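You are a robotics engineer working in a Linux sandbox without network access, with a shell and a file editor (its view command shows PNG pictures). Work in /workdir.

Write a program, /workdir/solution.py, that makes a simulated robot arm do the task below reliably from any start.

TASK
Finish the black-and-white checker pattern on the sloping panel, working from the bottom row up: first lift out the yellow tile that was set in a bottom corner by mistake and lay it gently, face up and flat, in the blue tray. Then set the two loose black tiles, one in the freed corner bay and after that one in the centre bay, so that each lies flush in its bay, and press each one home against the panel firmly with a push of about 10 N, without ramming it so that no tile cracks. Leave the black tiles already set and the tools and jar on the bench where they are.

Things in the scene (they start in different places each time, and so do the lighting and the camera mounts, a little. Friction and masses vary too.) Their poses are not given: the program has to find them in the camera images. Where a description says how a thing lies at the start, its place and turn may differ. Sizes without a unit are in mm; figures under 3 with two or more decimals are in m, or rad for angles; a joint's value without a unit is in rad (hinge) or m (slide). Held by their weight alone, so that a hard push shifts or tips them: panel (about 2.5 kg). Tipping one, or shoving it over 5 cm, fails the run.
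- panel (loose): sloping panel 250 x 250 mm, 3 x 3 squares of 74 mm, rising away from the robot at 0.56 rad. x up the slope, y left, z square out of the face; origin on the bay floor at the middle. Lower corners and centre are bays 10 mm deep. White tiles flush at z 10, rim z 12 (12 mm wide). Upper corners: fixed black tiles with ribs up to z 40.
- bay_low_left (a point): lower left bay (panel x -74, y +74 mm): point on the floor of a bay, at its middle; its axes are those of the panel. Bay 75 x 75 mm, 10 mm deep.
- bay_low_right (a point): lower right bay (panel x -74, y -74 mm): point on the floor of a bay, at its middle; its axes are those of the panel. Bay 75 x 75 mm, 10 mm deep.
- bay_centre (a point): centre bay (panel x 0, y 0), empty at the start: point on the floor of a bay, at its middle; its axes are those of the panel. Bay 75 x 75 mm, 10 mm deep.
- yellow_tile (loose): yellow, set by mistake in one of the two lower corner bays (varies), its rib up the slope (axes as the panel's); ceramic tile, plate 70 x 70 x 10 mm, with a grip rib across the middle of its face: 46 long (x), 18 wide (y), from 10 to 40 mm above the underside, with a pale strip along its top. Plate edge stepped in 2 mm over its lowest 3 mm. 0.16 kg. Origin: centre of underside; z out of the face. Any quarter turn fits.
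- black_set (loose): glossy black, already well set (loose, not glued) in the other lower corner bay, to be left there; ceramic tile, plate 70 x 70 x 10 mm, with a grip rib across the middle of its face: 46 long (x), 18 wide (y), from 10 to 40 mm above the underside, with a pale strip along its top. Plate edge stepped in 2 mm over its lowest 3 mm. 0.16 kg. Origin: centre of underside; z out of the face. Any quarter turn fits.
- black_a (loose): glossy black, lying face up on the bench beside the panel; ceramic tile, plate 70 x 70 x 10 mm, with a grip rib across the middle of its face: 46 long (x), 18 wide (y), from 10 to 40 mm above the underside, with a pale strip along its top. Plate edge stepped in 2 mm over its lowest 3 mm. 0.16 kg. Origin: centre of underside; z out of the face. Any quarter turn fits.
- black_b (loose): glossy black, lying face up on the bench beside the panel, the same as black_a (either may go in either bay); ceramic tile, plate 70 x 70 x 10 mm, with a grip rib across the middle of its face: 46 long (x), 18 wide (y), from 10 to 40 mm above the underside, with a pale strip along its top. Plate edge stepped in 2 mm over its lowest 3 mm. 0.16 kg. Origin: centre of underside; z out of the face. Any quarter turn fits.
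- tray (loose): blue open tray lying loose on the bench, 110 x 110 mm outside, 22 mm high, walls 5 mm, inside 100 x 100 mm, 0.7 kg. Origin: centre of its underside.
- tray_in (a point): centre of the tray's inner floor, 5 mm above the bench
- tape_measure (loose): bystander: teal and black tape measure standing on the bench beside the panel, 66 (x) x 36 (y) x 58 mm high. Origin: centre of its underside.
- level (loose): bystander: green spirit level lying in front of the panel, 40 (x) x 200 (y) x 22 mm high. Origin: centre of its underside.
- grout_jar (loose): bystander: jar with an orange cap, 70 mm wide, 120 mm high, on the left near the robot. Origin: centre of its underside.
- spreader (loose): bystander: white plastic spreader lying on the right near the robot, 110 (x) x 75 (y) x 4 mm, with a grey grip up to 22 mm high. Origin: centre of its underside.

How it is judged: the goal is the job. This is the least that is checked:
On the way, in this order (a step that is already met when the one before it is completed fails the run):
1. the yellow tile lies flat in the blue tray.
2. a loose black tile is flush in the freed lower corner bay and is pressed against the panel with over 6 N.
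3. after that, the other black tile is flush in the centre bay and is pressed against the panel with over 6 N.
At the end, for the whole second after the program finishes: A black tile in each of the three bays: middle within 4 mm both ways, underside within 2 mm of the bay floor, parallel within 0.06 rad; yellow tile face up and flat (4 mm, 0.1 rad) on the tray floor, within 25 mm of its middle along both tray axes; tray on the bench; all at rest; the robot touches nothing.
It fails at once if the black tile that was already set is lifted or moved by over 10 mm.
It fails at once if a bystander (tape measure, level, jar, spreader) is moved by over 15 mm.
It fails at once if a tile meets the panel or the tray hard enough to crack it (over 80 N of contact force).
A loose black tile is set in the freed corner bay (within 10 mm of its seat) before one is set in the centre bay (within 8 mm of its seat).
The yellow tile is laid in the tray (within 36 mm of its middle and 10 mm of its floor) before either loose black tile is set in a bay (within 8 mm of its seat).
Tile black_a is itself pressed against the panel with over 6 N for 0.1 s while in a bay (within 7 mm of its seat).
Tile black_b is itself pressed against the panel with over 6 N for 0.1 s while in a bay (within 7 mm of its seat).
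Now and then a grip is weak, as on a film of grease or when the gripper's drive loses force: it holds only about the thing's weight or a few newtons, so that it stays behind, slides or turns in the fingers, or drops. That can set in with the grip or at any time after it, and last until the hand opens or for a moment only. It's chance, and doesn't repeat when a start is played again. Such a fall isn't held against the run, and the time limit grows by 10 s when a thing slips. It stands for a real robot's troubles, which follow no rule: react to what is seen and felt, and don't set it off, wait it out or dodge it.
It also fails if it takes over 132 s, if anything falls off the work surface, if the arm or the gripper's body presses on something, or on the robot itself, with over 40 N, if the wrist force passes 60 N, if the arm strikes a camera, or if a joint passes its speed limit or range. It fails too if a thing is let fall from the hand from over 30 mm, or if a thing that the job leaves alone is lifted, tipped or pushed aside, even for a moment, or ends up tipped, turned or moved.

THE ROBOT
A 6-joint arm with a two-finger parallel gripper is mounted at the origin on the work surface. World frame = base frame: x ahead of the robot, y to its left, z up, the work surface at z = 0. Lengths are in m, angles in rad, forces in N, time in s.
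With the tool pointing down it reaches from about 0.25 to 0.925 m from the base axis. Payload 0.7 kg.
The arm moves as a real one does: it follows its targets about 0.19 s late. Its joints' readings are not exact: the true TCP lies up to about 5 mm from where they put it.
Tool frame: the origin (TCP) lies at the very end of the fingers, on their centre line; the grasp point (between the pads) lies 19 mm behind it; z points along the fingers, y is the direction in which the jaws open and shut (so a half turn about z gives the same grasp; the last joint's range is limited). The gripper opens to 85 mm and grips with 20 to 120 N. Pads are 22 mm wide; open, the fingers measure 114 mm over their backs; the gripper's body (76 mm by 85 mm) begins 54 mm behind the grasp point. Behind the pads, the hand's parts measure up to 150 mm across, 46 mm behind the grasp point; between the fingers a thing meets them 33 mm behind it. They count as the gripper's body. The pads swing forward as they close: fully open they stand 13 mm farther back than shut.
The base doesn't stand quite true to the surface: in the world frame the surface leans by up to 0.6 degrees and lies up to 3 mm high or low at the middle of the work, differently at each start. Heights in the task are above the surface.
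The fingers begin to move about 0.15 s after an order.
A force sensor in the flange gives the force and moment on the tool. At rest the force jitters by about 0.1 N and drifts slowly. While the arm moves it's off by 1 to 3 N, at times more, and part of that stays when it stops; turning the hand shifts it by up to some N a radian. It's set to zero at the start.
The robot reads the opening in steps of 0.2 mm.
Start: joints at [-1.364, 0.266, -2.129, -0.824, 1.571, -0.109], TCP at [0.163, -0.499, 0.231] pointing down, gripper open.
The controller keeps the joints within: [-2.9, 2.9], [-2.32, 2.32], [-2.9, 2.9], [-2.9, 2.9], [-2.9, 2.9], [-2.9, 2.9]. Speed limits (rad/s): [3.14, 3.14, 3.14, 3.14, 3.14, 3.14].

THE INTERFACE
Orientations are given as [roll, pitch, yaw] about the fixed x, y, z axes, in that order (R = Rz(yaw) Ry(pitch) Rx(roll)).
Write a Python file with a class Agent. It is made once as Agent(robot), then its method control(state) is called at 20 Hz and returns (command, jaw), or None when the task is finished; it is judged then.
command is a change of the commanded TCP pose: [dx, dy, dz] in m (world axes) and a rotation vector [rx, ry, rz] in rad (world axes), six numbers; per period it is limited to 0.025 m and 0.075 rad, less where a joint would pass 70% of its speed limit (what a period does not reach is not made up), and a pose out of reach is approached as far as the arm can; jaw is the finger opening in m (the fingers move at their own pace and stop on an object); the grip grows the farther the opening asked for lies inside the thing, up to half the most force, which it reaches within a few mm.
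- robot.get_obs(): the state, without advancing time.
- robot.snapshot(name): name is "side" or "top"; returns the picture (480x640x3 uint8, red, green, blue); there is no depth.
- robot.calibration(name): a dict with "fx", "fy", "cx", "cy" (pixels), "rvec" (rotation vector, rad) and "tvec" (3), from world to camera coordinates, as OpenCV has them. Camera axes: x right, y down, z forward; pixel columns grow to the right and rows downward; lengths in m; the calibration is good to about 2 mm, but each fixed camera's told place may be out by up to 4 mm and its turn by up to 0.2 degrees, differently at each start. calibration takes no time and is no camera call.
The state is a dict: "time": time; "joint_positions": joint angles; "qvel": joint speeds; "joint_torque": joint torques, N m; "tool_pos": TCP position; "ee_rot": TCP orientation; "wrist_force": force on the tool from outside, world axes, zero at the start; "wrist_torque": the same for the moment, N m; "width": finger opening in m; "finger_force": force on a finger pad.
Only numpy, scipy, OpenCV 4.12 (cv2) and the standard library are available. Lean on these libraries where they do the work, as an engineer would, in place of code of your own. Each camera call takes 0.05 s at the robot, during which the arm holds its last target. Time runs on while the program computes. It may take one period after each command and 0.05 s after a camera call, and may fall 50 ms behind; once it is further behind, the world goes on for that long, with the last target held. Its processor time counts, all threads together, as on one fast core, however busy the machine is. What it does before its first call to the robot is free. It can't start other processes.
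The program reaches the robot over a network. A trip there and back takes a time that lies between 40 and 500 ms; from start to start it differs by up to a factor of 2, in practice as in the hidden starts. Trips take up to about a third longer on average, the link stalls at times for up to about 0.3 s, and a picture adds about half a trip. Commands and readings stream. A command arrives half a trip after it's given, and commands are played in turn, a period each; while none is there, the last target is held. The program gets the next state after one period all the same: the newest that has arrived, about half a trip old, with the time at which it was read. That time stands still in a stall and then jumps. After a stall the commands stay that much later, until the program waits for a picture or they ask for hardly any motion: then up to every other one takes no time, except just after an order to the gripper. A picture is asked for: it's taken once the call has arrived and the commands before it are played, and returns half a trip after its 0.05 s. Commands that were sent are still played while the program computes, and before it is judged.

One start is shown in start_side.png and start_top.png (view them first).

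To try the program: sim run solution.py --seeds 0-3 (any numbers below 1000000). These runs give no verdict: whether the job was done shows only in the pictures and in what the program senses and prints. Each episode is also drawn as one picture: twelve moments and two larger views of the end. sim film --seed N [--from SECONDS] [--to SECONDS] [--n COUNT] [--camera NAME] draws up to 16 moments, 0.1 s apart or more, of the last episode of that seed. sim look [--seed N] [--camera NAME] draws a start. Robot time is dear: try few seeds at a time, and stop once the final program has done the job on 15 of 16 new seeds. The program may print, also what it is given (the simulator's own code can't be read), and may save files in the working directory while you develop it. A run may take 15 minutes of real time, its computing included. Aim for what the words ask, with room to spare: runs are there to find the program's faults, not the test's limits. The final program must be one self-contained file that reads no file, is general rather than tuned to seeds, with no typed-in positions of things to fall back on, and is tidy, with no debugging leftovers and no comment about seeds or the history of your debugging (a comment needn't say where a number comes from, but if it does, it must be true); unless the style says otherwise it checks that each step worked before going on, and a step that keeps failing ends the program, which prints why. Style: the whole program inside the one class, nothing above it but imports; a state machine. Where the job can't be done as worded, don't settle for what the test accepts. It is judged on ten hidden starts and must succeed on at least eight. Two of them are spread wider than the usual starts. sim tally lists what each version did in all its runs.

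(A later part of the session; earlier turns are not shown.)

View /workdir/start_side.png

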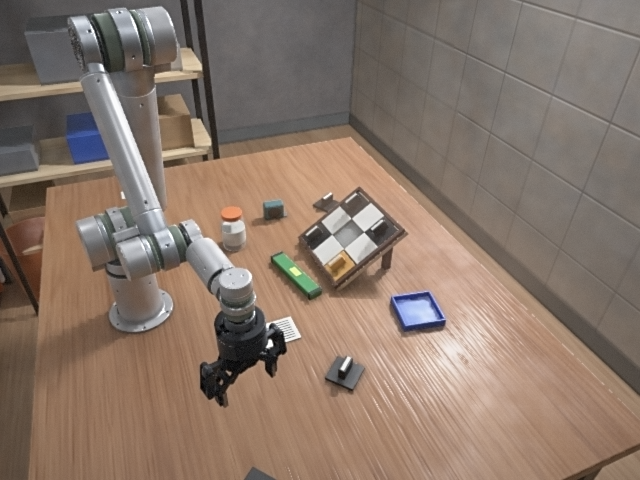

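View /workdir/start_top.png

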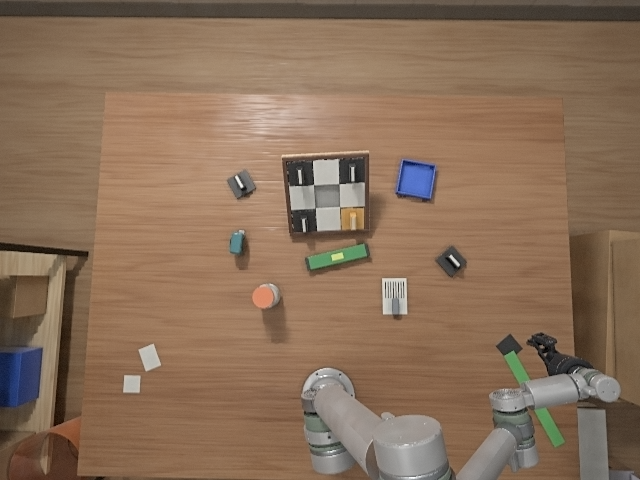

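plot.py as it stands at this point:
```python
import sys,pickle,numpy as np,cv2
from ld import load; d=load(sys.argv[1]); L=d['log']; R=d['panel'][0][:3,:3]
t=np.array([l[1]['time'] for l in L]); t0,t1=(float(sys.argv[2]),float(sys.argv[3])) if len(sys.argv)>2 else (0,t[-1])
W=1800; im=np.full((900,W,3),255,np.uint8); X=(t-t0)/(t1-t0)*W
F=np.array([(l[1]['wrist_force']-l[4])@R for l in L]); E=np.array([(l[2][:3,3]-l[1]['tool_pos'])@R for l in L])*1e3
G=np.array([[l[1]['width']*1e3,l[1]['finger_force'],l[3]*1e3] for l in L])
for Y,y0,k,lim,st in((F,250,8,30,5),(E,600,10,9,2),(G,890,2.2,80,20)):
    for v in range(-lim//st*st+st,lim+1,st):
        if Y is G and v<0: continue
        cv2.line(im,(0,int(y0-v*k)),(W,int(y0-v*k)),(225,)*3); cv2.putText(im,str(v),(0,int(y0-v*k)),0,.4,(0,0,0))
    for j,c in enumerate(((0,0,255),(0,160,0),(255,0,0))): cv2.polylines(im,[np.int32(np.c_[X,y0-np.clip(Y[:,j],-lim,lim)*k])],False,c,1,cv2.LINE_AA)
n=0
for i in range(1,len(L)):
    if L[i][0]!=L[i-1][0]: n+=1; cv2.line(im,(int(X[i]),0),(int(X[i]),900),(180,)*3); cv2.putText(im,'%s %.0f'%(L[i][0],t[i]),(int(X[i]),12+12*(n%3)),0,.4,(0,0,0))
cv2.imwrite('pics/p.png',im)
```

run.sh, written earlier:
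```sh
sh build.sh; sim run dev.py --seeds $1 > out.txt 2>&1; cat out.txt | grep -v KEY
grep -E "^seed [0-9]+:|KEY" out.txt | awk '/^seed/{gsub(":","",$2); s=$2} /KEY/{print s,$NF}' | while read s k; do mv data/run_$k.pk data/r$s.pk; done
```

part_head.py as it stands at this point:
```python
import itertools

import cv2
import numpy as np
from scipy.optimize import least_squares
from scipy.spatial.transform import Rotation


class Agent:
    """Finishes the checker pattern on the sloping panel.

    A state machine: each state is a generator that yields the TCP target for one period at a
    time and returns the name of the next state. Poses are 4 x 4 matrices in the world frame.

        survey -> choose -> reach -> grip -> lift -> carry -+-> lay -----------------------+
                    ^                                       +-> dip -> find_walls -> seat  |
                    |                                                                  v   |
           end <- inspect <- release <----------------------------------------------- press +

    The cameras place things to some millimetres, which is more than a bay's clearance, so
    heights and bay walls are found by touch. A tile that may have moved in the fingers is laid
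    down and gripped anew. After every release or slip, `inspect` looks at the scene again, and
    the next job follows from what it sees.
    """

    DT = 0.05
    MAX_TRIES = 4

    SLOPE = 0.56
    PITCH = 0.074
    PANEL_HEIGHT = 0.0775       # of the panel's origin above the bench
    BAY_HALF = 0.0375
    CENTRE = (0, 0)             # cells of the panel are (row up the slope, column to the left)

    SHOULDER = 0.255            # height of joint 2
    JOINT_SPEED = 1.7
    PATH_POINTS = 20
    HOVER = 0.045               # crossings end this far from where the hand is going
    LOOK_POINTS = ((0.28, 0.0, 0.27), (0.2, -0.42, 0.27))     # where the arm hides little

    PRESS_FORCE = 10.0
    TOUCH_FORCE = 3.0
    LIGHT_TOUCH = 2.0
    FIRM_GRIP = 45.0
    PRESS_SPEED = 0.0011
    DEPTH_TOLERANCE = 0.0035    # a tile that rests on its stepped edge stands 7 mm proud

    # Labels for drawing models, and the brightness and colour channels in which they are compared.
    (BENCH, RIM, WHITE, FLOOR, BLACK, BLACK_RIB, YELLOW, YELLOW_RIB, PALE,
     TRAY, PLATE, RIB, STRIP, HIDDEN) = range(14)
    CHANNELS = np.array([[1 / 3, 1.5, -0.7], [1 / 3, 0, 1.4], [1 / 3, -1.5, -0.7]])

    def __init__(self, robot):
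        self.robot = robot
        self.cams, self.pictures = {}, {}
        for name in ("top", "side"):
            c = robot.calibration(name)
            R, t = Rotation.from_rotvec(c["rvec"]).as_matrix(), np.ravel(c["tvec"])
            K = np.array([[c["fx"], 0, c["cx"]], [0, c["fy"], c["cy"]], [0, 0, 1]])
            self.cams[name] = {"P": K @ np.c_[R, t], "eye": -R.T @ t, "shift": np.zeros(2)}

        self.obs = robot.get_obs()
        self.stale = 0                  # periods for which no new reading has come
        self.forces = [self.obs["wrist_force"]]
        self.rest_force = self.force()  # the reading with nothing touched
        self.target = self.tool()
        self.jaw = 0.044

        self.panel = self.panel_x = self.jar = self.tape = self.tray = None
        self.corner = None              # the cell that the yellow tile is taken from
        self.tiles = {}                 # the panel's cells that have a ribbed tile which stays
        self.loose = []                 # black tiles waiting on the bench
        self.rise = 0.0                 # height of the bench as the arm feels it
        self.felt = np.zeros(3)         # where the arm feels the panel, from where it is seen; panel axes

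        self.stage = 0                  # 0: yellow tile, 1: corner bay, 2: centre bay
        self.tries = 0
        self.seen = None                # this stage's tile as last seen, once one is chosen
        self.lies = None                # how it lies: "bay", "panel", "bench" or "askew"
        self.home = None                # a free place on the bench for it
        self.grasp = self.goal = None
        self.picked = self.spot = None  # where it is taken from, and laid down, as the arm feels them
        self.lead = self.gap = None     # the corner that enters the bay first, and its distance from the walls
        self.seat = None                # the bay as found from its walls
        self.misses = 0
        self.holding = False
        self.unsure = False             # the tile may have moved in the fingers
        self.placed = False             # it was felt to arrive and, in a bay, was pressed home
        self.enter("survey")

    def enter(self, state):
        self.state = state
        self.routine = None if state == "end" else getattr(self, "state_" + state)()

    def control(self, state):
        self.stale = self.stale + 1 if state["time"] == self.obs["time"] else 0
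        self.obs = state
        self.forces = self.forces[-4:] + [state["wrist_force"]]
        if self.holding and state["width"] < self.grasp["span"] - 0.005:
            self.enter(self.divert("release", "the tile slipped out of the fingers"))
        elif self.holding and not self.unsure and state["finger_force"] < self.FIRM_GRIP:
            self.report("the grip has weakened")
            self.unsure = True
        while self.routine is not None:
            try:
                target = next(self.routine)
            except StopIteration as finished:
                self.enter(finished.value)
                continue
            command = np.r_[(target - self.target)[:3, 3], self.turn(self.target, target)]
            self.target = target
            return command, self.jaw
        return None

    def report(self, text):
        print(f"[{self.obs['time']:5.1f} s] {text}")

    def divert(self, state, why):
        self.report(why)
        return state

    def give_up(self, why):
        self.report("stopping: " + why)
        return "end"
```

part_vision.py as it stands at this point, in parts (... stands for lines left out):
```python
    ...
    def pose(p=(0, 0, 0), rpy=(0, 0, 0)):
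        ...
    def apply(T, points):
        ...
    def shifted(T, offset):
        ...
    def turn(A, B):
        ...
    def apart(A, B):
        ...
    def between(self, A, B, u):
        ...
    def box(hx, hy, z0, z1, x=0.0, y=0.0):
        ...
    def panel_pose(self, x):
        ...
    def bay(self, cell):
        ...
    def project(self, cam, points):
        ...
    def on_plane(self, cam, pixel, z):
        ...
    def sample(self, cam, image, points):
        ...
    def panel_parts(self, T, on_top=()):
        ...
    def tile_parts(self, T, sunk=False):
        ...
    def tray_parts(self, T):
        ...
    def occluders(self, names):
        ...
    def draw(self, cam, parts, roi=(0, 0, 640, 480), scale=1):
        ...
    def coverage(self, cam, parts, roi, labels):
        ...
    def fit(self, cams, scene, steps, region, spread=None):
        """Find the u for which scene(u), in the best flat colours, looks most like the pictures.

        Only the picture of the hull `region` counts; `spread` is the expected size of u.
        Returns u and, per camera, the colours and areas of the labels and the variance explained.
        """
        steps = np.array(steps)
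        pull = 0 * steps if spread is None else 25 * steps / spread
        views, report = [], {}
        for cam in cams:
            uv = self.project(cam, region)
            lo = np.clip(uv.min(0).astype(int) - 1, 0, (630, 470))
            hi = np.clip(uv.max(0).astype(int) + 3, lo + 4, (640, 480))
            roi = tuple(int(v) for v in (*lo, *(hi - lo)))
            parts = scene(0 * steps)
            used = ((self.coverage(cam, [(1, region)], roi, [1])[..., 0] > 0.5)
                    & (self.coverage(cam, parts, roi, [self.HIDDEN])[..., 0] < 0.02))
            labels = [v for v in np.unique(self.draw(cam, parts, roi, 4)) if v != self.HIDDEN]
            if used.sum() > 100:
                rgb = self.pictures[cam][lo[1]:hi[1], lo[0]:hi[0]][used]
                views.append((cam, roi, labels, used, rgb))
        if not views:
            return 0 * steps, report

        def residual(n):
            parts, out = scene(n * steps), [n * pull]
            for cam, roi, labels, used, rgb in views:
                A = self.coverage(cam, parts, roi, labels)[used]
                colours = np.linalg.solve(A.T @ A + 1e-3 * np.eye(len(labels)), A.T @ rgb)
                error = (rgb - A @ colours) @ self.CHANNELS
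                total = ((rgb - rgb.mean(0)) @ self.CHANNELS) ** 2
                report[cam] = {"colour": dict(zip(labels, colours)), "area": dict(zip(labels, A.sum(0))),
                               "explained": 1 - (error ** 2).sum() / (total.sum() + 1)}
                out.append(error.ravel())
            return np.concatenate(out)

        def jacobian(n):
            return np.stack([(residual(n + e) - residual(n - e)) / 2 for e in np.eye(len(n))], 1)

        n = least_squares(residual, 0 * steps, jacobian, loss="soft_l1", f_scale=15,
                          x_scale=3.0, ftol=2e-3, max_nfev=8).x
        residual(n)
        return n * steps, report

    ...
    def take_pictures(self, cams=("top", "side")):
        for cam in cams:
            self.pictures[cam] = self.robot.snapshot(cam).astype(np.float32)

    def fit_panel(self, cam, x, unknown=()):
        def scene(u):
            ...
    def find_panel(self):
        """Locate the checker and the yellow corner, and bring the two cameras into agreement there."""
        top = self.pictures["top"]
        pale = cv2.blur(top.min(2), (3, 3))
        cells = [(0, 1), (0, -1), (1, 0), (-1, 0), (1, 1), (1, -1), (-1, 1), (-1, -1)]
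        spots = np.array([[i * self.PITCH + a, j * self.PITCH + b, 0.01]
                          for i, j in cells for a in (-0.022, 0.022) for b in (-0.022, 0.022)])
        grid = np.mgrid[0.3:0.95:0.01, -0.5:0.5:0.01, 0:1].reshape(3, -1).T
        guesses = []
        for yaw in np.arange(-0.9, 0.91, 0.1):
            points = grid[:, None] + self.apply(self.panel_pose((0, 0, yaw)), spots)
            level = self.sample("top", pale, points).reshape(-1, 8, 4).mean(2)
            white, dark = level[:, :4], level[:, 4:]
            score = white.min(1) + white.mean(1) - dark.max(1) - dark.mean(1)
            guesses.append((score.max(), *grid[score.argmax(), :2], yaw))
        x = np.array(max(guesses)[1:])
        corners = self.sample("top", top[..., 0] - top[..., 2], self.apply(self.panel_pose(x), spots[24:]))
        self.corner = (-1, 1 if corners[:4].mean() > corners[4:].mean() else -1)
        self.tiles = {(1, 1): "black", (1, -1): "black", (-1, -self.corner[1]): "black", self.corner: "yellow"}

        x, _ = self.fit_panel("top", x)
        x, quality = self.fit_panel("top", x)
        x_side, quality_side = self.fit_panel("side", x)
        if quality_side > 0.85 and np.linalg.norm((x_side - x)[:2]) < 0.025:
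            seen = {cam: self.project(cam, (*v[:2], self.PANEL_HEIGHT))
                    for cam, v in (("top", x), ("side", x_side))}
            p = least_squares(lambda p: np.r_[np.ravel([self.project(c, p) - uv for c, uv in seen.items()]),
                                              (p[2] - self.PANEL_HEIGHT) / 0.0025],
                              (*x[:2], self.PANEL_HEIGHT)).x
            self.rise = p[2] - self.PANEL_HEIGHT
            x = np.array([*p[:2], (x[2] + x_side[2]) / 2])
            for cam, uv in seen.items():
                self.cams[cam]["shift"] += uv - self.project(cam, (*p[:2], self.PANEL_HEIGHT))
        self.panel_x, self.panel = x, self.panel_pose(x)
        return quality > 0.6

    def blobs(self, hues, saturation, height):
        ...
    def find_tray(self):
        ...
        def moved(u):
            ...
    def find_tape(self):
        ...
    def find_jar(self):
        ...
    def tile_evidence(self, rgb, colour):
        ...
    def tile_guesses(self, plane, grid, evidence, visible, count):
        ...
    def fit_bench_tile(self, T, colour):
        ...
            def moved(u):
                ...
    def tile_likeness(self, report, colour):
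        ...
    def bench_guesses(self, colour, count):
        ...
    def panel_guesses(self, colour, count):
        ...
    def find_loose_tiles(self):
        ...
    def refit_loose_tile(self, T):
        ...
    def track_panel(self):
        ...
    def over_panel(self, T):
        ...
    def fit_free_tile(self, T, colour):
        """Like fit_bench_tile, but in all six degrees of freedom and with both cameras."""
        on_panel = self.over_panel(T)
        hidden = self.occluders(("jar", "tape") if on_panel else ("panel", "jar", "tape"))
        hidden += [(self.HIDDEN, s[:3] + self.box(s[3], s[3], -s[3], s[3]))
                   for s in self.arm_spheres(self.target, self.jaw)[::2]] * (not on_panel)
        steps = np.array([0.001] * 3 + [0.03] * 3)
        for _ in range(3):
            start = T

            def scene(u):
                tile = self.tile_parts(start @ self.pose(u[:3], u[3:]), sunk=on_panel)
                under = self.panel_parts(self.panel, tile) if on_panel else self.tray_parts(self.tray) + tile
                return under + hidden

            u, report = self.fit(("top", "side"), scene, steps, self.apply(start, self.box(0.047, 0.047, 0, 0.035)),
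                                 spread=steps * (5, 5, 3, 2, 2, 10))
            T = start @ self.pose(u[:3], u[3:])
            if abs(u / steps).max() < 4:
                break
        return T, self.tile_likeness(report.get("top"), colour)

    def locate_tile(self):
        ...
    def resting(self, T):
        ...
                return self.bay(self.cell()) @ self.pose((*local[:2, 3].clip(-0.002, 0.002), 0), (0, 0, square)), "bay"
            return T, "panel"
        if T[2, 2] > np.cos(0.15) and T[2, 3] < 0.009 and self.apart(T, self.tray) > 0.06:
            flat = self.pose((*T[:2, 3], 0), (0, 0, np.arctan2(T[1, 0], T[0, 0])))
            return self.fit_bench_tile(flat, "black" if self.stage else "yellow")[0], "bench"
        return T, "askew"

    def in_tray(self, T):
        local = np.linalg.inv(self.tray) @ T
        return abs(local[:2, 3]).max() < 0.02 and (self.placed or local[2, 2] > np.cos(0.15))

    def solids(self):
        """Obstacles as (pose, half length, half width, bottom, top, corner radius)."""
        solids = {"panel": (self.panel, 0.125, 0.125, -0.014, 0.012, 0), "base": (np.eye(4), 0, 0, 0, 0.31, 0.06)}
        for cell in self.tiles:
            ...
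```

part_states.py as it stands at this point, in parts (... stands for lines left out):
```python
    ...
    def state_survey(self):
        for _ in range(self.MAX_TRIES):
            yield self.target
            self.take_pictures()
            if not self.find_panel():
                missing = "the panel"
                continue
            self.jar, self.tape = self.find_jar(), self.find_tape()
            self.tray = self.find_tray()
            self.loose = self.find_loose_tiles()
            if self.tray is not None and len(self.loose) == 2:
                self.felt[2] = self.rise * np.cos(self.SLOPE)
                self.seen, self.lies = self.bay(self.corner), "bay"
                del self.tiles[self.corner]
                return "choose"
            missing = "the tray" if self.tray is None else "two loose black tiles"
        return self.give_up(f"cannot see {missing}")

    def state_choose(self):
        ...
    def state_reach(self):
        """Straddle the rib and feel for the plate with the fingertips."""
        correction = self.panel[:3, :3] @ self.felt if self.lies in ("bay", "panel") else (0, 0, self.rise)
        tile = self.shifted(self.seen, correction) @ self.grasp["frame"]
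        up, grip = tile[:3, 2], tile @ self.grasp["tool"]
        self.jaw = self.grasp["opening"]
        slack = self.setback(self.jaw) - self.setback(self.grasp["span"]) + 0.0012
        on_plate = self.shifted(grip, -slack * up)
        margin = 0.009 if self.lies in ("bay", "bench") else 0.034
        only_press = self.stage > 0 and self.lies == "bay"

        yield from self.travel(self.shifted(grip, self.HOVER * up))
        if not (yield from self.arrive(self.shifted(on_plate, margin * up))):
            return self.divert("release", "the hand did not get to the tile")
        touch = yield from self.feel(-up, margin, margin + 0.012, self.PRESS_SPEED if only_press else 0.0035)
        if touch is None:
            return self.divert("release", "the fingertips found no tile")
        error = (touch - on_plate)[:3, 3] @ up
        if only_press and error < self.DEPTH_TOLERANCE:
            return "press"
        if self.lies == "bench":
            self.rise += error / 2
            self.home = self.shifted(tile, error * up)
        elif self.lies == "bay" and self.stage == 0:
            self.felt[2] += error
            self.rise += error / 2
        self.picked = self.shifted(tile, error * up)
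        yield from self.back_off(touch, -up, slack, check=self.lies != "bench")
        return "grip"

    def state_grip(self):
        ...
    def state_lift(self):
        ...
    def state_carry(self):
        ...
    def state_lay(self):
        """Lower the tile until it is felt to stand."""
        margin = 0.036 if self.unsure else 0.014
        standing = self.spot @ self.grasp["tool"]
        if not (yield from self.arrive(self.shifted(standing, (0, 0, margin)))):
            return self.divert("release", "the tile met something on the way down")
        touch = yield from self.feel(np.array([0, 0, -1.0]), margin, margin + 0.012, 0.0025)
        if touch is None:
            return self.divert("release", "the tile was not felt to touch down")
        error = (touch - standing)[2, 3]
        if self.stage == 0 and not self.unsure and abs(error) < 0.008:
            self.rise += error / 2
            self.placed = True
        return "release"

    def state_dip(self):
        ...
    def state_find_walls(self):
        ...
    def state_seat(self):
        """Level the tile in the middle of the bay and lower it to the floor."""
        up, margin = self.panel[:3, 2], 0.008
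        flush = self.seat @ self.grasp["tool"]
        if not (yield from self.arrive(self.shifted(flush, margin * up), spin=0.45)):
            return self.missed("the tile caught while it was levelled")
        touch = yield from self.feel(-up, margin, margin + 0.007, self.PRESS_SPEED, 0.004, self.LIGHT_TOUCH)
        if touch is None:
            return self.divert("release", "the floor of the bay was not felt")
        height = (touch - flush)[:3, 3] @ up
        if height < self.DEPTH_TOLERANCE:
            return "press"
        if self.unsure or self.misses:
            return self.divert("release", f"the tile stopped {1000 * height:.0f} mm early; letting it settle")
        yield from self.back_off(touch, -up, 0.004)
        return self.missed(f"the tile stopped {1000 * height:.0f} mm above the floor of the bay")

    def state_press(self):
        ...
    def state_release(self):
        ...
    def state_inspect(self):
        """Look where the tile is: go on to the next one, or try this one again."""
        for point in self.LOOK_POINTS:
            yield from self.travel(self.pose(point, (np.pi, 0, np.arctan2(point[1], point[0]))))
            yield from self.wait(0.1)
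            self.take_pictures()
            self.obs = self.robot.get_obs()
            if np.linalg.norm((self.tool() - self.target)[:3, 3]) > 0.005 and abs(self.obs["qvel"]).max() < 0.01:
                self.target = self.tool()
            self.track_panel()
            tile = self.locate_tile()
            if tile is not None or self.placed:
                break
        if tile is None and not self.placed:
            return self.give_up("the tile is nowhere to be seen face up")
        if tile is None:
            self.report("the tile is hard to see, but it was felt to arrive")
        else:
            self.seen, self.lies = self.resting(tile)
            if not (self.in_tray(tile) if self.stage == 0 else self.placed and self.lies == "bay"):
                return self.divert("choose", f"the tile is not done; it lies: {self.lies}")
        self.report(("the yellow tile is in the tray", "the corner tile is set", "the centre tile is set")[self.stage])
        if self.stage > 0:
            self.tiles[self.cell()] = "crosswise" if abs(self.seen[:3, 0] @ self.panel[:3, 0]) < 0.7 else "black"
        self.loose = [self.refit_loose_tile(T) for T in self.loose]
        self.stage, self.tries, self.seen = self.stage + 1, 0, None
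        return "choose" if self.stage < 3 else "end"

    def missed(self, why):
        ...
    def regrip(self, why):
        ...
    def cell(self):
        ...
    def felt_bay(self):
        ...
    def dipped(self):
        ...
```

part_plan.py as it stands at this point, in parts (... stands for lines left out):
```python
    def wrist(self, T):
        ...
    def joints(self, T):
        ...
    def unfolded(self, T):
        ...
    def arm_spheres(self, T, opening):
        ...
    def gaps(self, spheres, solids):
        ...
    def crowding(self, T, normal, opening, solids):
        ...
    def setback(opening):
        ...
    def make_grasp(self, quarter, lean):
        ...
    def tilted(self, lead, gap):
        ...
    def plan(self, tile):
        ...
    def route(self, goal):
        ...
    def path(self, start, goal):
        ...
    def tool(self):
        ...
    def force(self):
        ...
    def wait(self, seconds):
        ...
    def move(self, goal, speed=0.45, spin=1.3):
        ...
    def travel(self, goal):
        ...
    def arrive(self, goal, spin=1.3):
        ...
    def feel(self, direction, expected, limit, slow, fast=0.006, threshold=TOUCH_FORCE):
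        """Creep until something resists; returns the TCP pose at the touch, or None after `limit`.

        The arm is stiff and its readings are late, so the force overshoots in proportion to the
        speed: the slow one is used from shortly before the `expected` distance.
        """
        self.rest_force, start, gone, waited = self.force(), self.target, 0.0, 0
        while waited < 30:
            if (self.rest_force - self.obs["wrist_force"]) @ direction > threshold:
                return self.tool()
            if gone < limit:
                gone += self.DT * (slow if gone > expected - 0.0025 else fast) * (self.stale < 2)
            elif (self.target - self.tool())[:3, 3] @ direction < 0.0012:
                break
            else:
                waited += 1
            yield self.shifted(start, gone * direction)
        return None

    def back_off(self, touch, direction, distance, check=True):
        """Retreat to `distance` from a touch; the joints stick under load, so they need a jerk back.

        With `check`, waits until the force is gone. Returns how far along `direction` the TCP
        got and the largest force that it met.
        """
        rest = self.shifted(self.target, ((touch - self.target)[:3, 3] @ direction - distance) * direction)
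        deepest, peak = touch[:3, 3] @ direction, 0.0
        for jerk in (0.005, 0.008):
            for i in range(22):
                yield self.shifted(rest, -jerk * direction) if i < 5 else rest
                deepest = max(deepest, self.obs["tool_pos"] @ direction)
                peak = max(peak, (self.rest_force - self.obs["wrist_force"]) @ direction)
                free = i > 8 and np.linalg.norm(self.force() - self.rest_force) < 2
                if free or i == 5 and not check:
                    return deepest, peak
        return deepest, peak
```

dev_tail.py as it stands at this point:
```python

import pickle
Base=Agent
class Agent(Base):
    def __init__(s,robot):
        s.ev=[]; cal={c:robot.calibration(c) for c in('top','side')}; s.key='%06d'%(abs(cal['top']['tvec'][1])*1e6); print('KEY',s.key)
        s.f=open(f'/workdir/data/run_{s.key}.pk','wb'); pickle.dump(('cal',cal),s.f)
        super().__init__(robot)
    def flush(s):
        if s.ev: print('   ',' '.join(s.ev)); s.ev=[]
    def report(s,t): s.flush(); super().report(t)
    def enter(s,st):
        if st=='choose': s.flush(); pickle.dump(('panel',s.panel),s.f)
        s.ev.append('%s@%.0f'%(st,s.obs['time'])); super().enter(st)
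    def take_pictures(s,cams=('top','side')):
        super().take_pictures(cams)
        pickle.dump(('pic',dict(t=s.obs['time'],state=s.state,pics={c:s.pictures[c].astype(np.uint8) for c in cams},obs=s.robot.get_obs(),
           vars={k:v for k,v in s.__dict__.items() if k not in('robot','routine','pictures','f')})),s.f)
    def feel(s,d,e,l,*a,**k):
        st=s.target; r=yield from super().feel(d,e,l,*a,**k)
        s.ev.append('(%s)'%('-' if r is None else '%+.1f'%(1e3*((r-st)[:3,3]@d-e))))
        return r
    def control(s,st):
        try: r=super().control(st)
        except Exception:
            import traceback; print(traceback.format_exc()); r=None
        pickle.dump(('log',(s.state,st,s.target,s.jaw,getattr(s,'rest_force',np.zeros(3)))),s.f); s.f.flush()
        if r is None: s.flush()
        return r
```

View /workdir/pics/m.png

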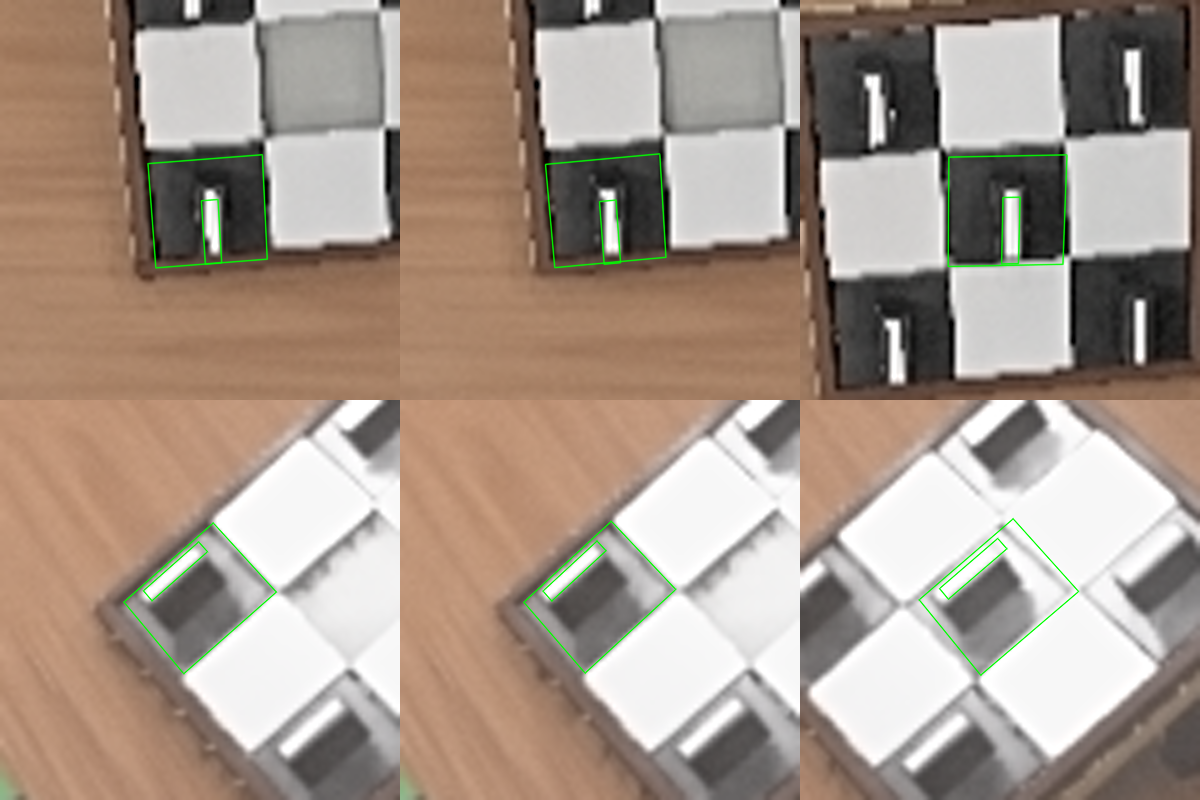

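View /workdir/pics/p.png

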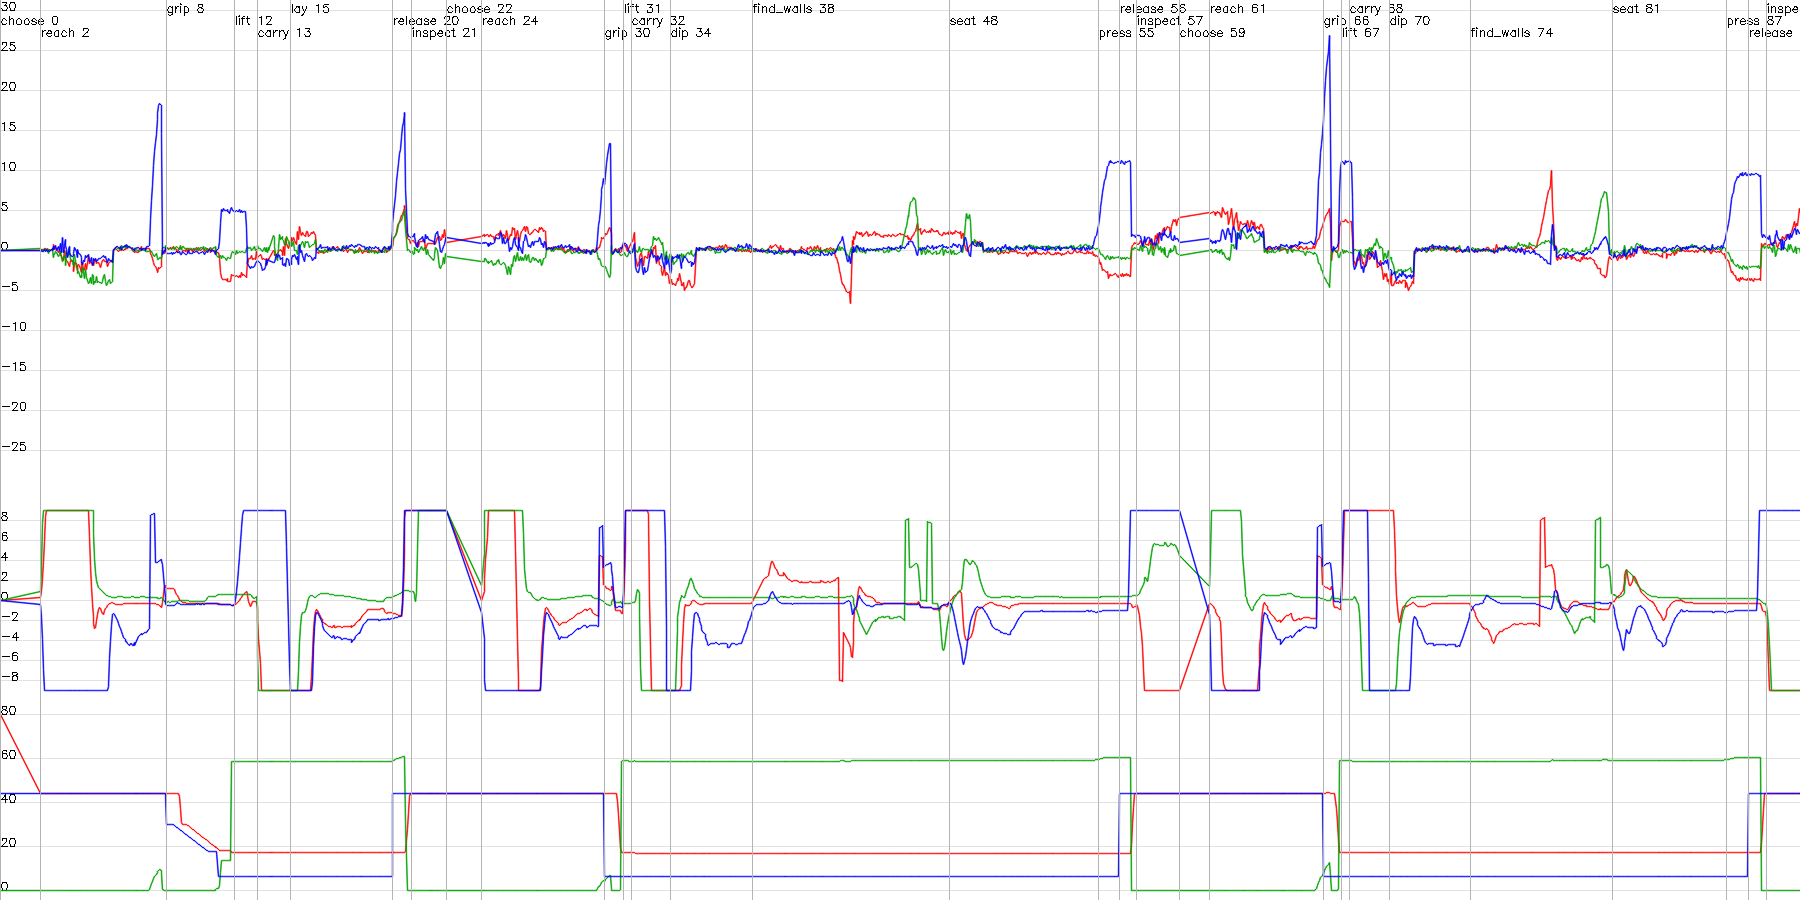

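```bash
cd /workdir; cat > ed.py <<'E'
def sub(f,*pairs):
    s=open(f).read()
    for a,b in pairs:
        assert a in s,(f,a); s=s.replace(a,b)
    open(f,'w').write(s)
E
python3 - <<'E'
from ed import sub
sub('part_head.py',("        self.cams, self.pictures = {}, {}\n","        self.cams, self.pictures = {}, {}\n        self.side_agrees = False        # whether the side camera could be matched to the top one\n"))
sub('part_vision.py',('''        for cam in cams:
            self.pictures[cam] = self.robot.snapshot(cam).astype(np.float32)''','''        self.pictures = {cam: self.robot.snapshot(cam).astype(np.float32) for cam in cams}'''),
 ('''        if quality_side > 0.85 and np.linalg.norm((x_side - x)[:2]) < 0.025:''','''        self.side_agrees = quality_side > 0.85 and np.linalg.norm((x_side - x)[:2]) < 0.025
        if self.side_agrees:'''),
 ('self.fit(("top", "side"), scene','self.fit(self.pictures, scene'),("and with both cameras.","and in all the pictures at hand."),
 ('''    def in_tray(self, T):
        local = np.linalg.inv(self.tray) @ T
        return abs(local[:2, 3]).max() < 0.02 and (self.placed or local[2, 2] > np.cos(0.15))''','''    def in_place(self, T):
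        """Whether a tile seen at T, and what was felt when it was put there, finish this stage."""
        if self.stage > 0:
            return self.placed and self.apart(T, self.bay(self.cell())) < 0.008
        local = np.linalg.inv(self.tray) @ T
        return abs(local[:2, 3]).max() < 0.02 and (self.placed or local[2, 2] > np.cos(0.15))'''))
sub('part_states.py',('''            self.take_pictures()
            self.obs''','''            self.take_pictures(("top", "side") if self.side_agrees and not self.placed else ("top",))
            self.obs'''),
 ('''            if not (self.in_tray(tile) if self.stage == 0 else self.placed and self.lies == "bay"):''','''            if not self.in_place(tile):'''),
 ("margin + 0.012, 0.0025)","margin + 0.012, 0.002)"),("if only_press else 0.0035)","if only_press else 0.003)"),
 ("up, margin = self.panel[:3, 2], 0.008","up, margin = self.panel[:3, 2], 0.007"))
sub('part_plan.py',("np.linalg.norm(self.force() - self.rest_force) < 2","(self.rest_force - self.force()) @ direction < 1.5"),
 ("(slow if gone > expected - 0.0025 else fast)","(slow if gone > expected - 0.0015 - 0.8 * slow else fast)"))
E
cat >> dev_extra.py <<'E'
    inj=None; t_in=0; open_for=0; done=False
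    def control(s,st):
        import json
        if s.inj is None: s.inj=json.load(open('/workdir/inject.json')).get(s.key,{})
        j=s.inj; r=s.control0(st)
        if r is not None and j and not s.done and s.stage==j['stage'] and s.state==j['state']:
            s.t_in+=.05
            if s.t_in>=j['t']:
                s.done=True; s.report('INJECT %s'%j)
                if j['kind']=='drop': s.open_for=8
                if j['kind']=='weak': s.unsure=True
                if j['kind']=='off': s.felt[:2]+=j['d']
        if r is not None and s.open_for>0:
            s.open_for-=1; s.f_hold=True; return r[0],.022
        return r
E
sed -i 's/    def control(s,st):/    def control0(s,st):/' dev_tail.py
cat > inj.py <<'E'
import json,sys
K=dict(l.split() for l in open('keys.txt'))
json.dump({K[str(k)]:v for k,v in eval(sys.argv[1]).items()},open('inject.json','w'))
E
python3 inj.py "{0:dict(stage=0,state='carry',t=1.2,kind='drop'),2:dict(stage=1,state='dip',t=1.5,kind='drop'),4:dict(stage=2,state='find_walls',t=1,kind='drop'),6:dict(stage=1,state='grip',t=.1,kind='off',d=[-.011,0])}"; sh run.sh 0,2,4,6 | cut -c1-250
```

```text
seed 0: ran (23.92 s, 1.62 s of it while the program computed)
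  peaks (forces smoothed over 0.04 s; joint_speed as a share of its limit): {'wrist_N': 13.94, 'joint_speed': 0.52}
  printed:
        survey@0
        choose@0 reach@2 lean-0.00 span18 None (-4.2) grip@8 lift@11 carry@13
    [ 13.7 s] INJECT {'stage': 0, 'state': 'carry', 't': 1.2, 'kind': 'drop'}
    [ 14.3 s] the grip has weakened
    [ 14.8 s] the tile slipped out of the fingers
        release@15 inspect@16
    [ 21.9 s] stopping: the tile is nowhere to be seen face up
        end@22
seed 2: ran (91.17 s, 1.07 s of it while the program computed)
  peaks (forces smoothed over 0.04 s; joint_speed as a share of its limit): {'wrist_N': 19.93, 'joint_speed': 0.54}
  printed:
        survey@0
        choose@0 reach@2 lean-0.00 span18 None (-1.8) grip@9 lift@12 carry@13 lay@14 (+0.9) release@21 inspect@22 saw[-1.1  4.3 -0. ] tilt0.04
    [ 23.8 s] the yellow tile is in the tray
        choose@24 reach@24 lean-0.00 span18 (-1, -1) (+5.3) grip@33 lift@33 carry@34 dip@36
    [ 37.3 s] INJECT {'stage': 1, 'state': 'dip', 't': 1.5, 'kind': 'drop'}
    [ 37.9 s] the grip has weakened
        (-11.2)
    [ 38.6 s] the tile slipped out of the fingers
        release@39 inspect@40
    [ 42.8 s] the panel has shifted by 2.0 mm
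        saw[ 0.6 -2.7 -1.7] tilt0.08
    [ 42.8 s] the tile is not done; it lies: bay
        choose@43 reach@43 lean-0.00 span18 (-1, -1) (+0.1) press@50
    [ 51.4 s] pressed the tile home with 11.7 N
        release@51 inspect@52 saw[-3.5 -4.7  0.1] tilt0.13
    [ 54.8 s] the corner tile is set
        choose@55 reach@55 lean-0.00 span18 (-1, -1) (+1.9) grip@62 lift@63 carry@64 dip@66 (-) find_walls@70 (+1.6) (-0.4) seat@78 seat[-1.6  0.6  2.7] (-1.2) press@83
    [ 86.3 s] pressed the tile home with 11.1 N
        release@86 inspect@87 saw[ 1.6 -0.  -0.9] tilt0.08
    [ 89.6 s] the centre tile is set
        end@90
seed 4: stopped at 132.01 s: out of time (132.01 s, 1.65 s of it while the program computed)
  peaks (forces smoothed over 0.04 s; joint_speed as a share of its limit): {'wrist_N': 25.08, 'joint_speed': 0.51}
  printed:
        survey@0
        choose@0 reach@1 lean-0.00 span18 None (-1.8) grip@8 lift@11 carry@12 lay@14
    [ 18.0 s] the grip has weakened
        (-2.4) release@18 inspect@19 saw[-2.  -4.2  0.9] tilt0.07
    [ 21.9 s] the yellow tile is in the tray
        choose@22 reach@22 lean-0.00 span18 (-1, 1) (-1.4) grip@28 lift@28 carry@29 dip@30 (-) find_walls@34 (-3.0) (+2.6) seat@41 seat[3.1 2.5 1.6] (+0.0) press@46
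    [ 49.0 s] pressed the tile home with 9.9 N
        release@49 inspect@50 saw[-3.   0.  -1.5] tilt0.02
    [ 52.2 s] the corner tile is set
        choose@52 reach@52 lean-0.00 span18 (-1, 1) (-1.0) grip@58 lift@59 carry@59 dip@61 (-) find_walls@65
    [ 65.8 s] INJECT {'stage': 2, 'state': 'find_walls', 't': 1, 'kind': 'drop'}
    [ 66.3 s] the grip has weakened
        (-4.3) (-5.5) seat@69 seat[ 4.5 -3.3  1.6]
    [ 72.6 s] the tile caught while it was levelled
        dip@73
    [ 73.7 s] the tile is not safely held above the bay
        lift@74 carry@75 lay@77 (-14.1) release@82 inspect@83 saw[ -90.2 -238.7  -36.1] tilt0.54
    [ 85.7 s] the tile is not done; it lies: bench
        choose@86 reach@86 lean-0.00 span18 (-1, 1) (-0.5) grip@92 lift@93 carry@93 dip@95 (-) find_walls@99 (-3.9) (-4.7) (-)
    [108.9 s] a wall of the bay was not felt
        lift@109 carry@110 lay@112 (-0.0) release@121 inspect@122 saw[ -88.7 -242.3  -36.7] tilt0.53
    [124.8 s] the tile is not done; it lies: bench
seed 6: ran (140.33 s, 1.73 s of it while the program computed)
  peaks (forces smoothed over 0.04 s; joint_speed as a share of its limit): {'wrist_N': 19.4, 'joint_speed': 0.52}
  printed:
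        survey@0
        choose@0 reach@2 lean-0.00 span18 None (-0.7) grip@8 lift@12
    [ 12.2 s] the grip has weakened
        carry@13 lay@16 (-5.3) release@23 inspect@24 saw[ 0.  -0.5  0.7] tilt0.04
    [ 26.3 s] the yellow tile is in the tray
        choose@26 reach@26 lean-0.00 span18 (-1, -1) (-1.4) grip@32
    [ 32.1 s] INJECT {'stage': 1, 'state': 'grip', 't': 0.1, 'kind': 'off', 'd': [-0.011, 0]}
        lift@33 carry@33 dip@35 (-7.8)
    [ 38.9 s] the tile's corner did not go into the bay
        dip@39 (-) find_walls@43 (-15.9) (-0.5) seat@47 seat[5.2 0.4 2. ] (-6.4)
    [ 50.1 s] the tile stopped 6 mm early; letting it settle
        release@50 inspect@51 saw[-1.3 -1.   0. ] tilt0.01
    [ 54.0 s] the tile is not done; it lies: bay
        choose@54 reach@54 lean-0.00 span18 (-1, -1) (+0.3) press@62
    [ 62.8 s] pressed the tile home with 11.7 N
        release@63 inspect@64 saw[-2.  -1.9 -4.2] tilt0.04
    [ 66.2 s] the corner tile is set
        choose@66 reach@66 lean-0.00 span18 (-1, -1) (+0.1) grip@73 lift@74 carry@74 dip@76 (-) find_walls@80 (+4.9) (-)
    [ 89.6 s] a wall of the bay was not felt
        lift@90 carry@91 lay@93 (-7.2) release@100 inspect@101 saw[-311.6 -365.2  106.9] tilt0.55
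    [103.7 s] the tile is not done; it lies: bench
        choose@104 reach@104 lean-0.00 span18 (-1, -1) (-0.1) grip@111 lift@111 carry@112 dip@114 (-3.2)
    [118.5 s] the tile's corner did not go into the bay
        dip@118 (-) find_walls@122 (-12.2) (+0.5) seat@129 seat[1.1 0.  2. ] (+0.2) press@135
    [135.6 s] pressed the tile home with 9.5 N
        release@136 inspect@137 saw[-0.8  0.9 -1.8] tilt0.07
    [138.8 s] the centre tile is set
        end@139
seed 0 drawn, picture: /workdir/pics/film_51_0.png
seed 2 drawn, picture: /workdir/pics/film_51_2.png
seed 4 drawn, picture: /workdir/pics/film_51_4.png
seed 6 drawn, picture: /workdir/pics/film_51_6.png
4 run
```

```bash
cd /workdir; python3 plot.py 6 74 100; cp pics/p.png pics/p1.png; python3 plot.py 4 93 112; python3 -c "
import cv2,numpy as np
cv2.imwrite('pics/p.png',np.vstack([cv2.imread('pics/p1.png')[:720],cv2.imread('pics/p.png')[:720]]))"; sim film --seed 0 --from 13.8 --to 15.5 --n 12 --camera side
```

View /workdir/pics/p.png

View /workdir/pics/film_51_0.png

```text
picture: /workdir/pics/part_0_0.png
```

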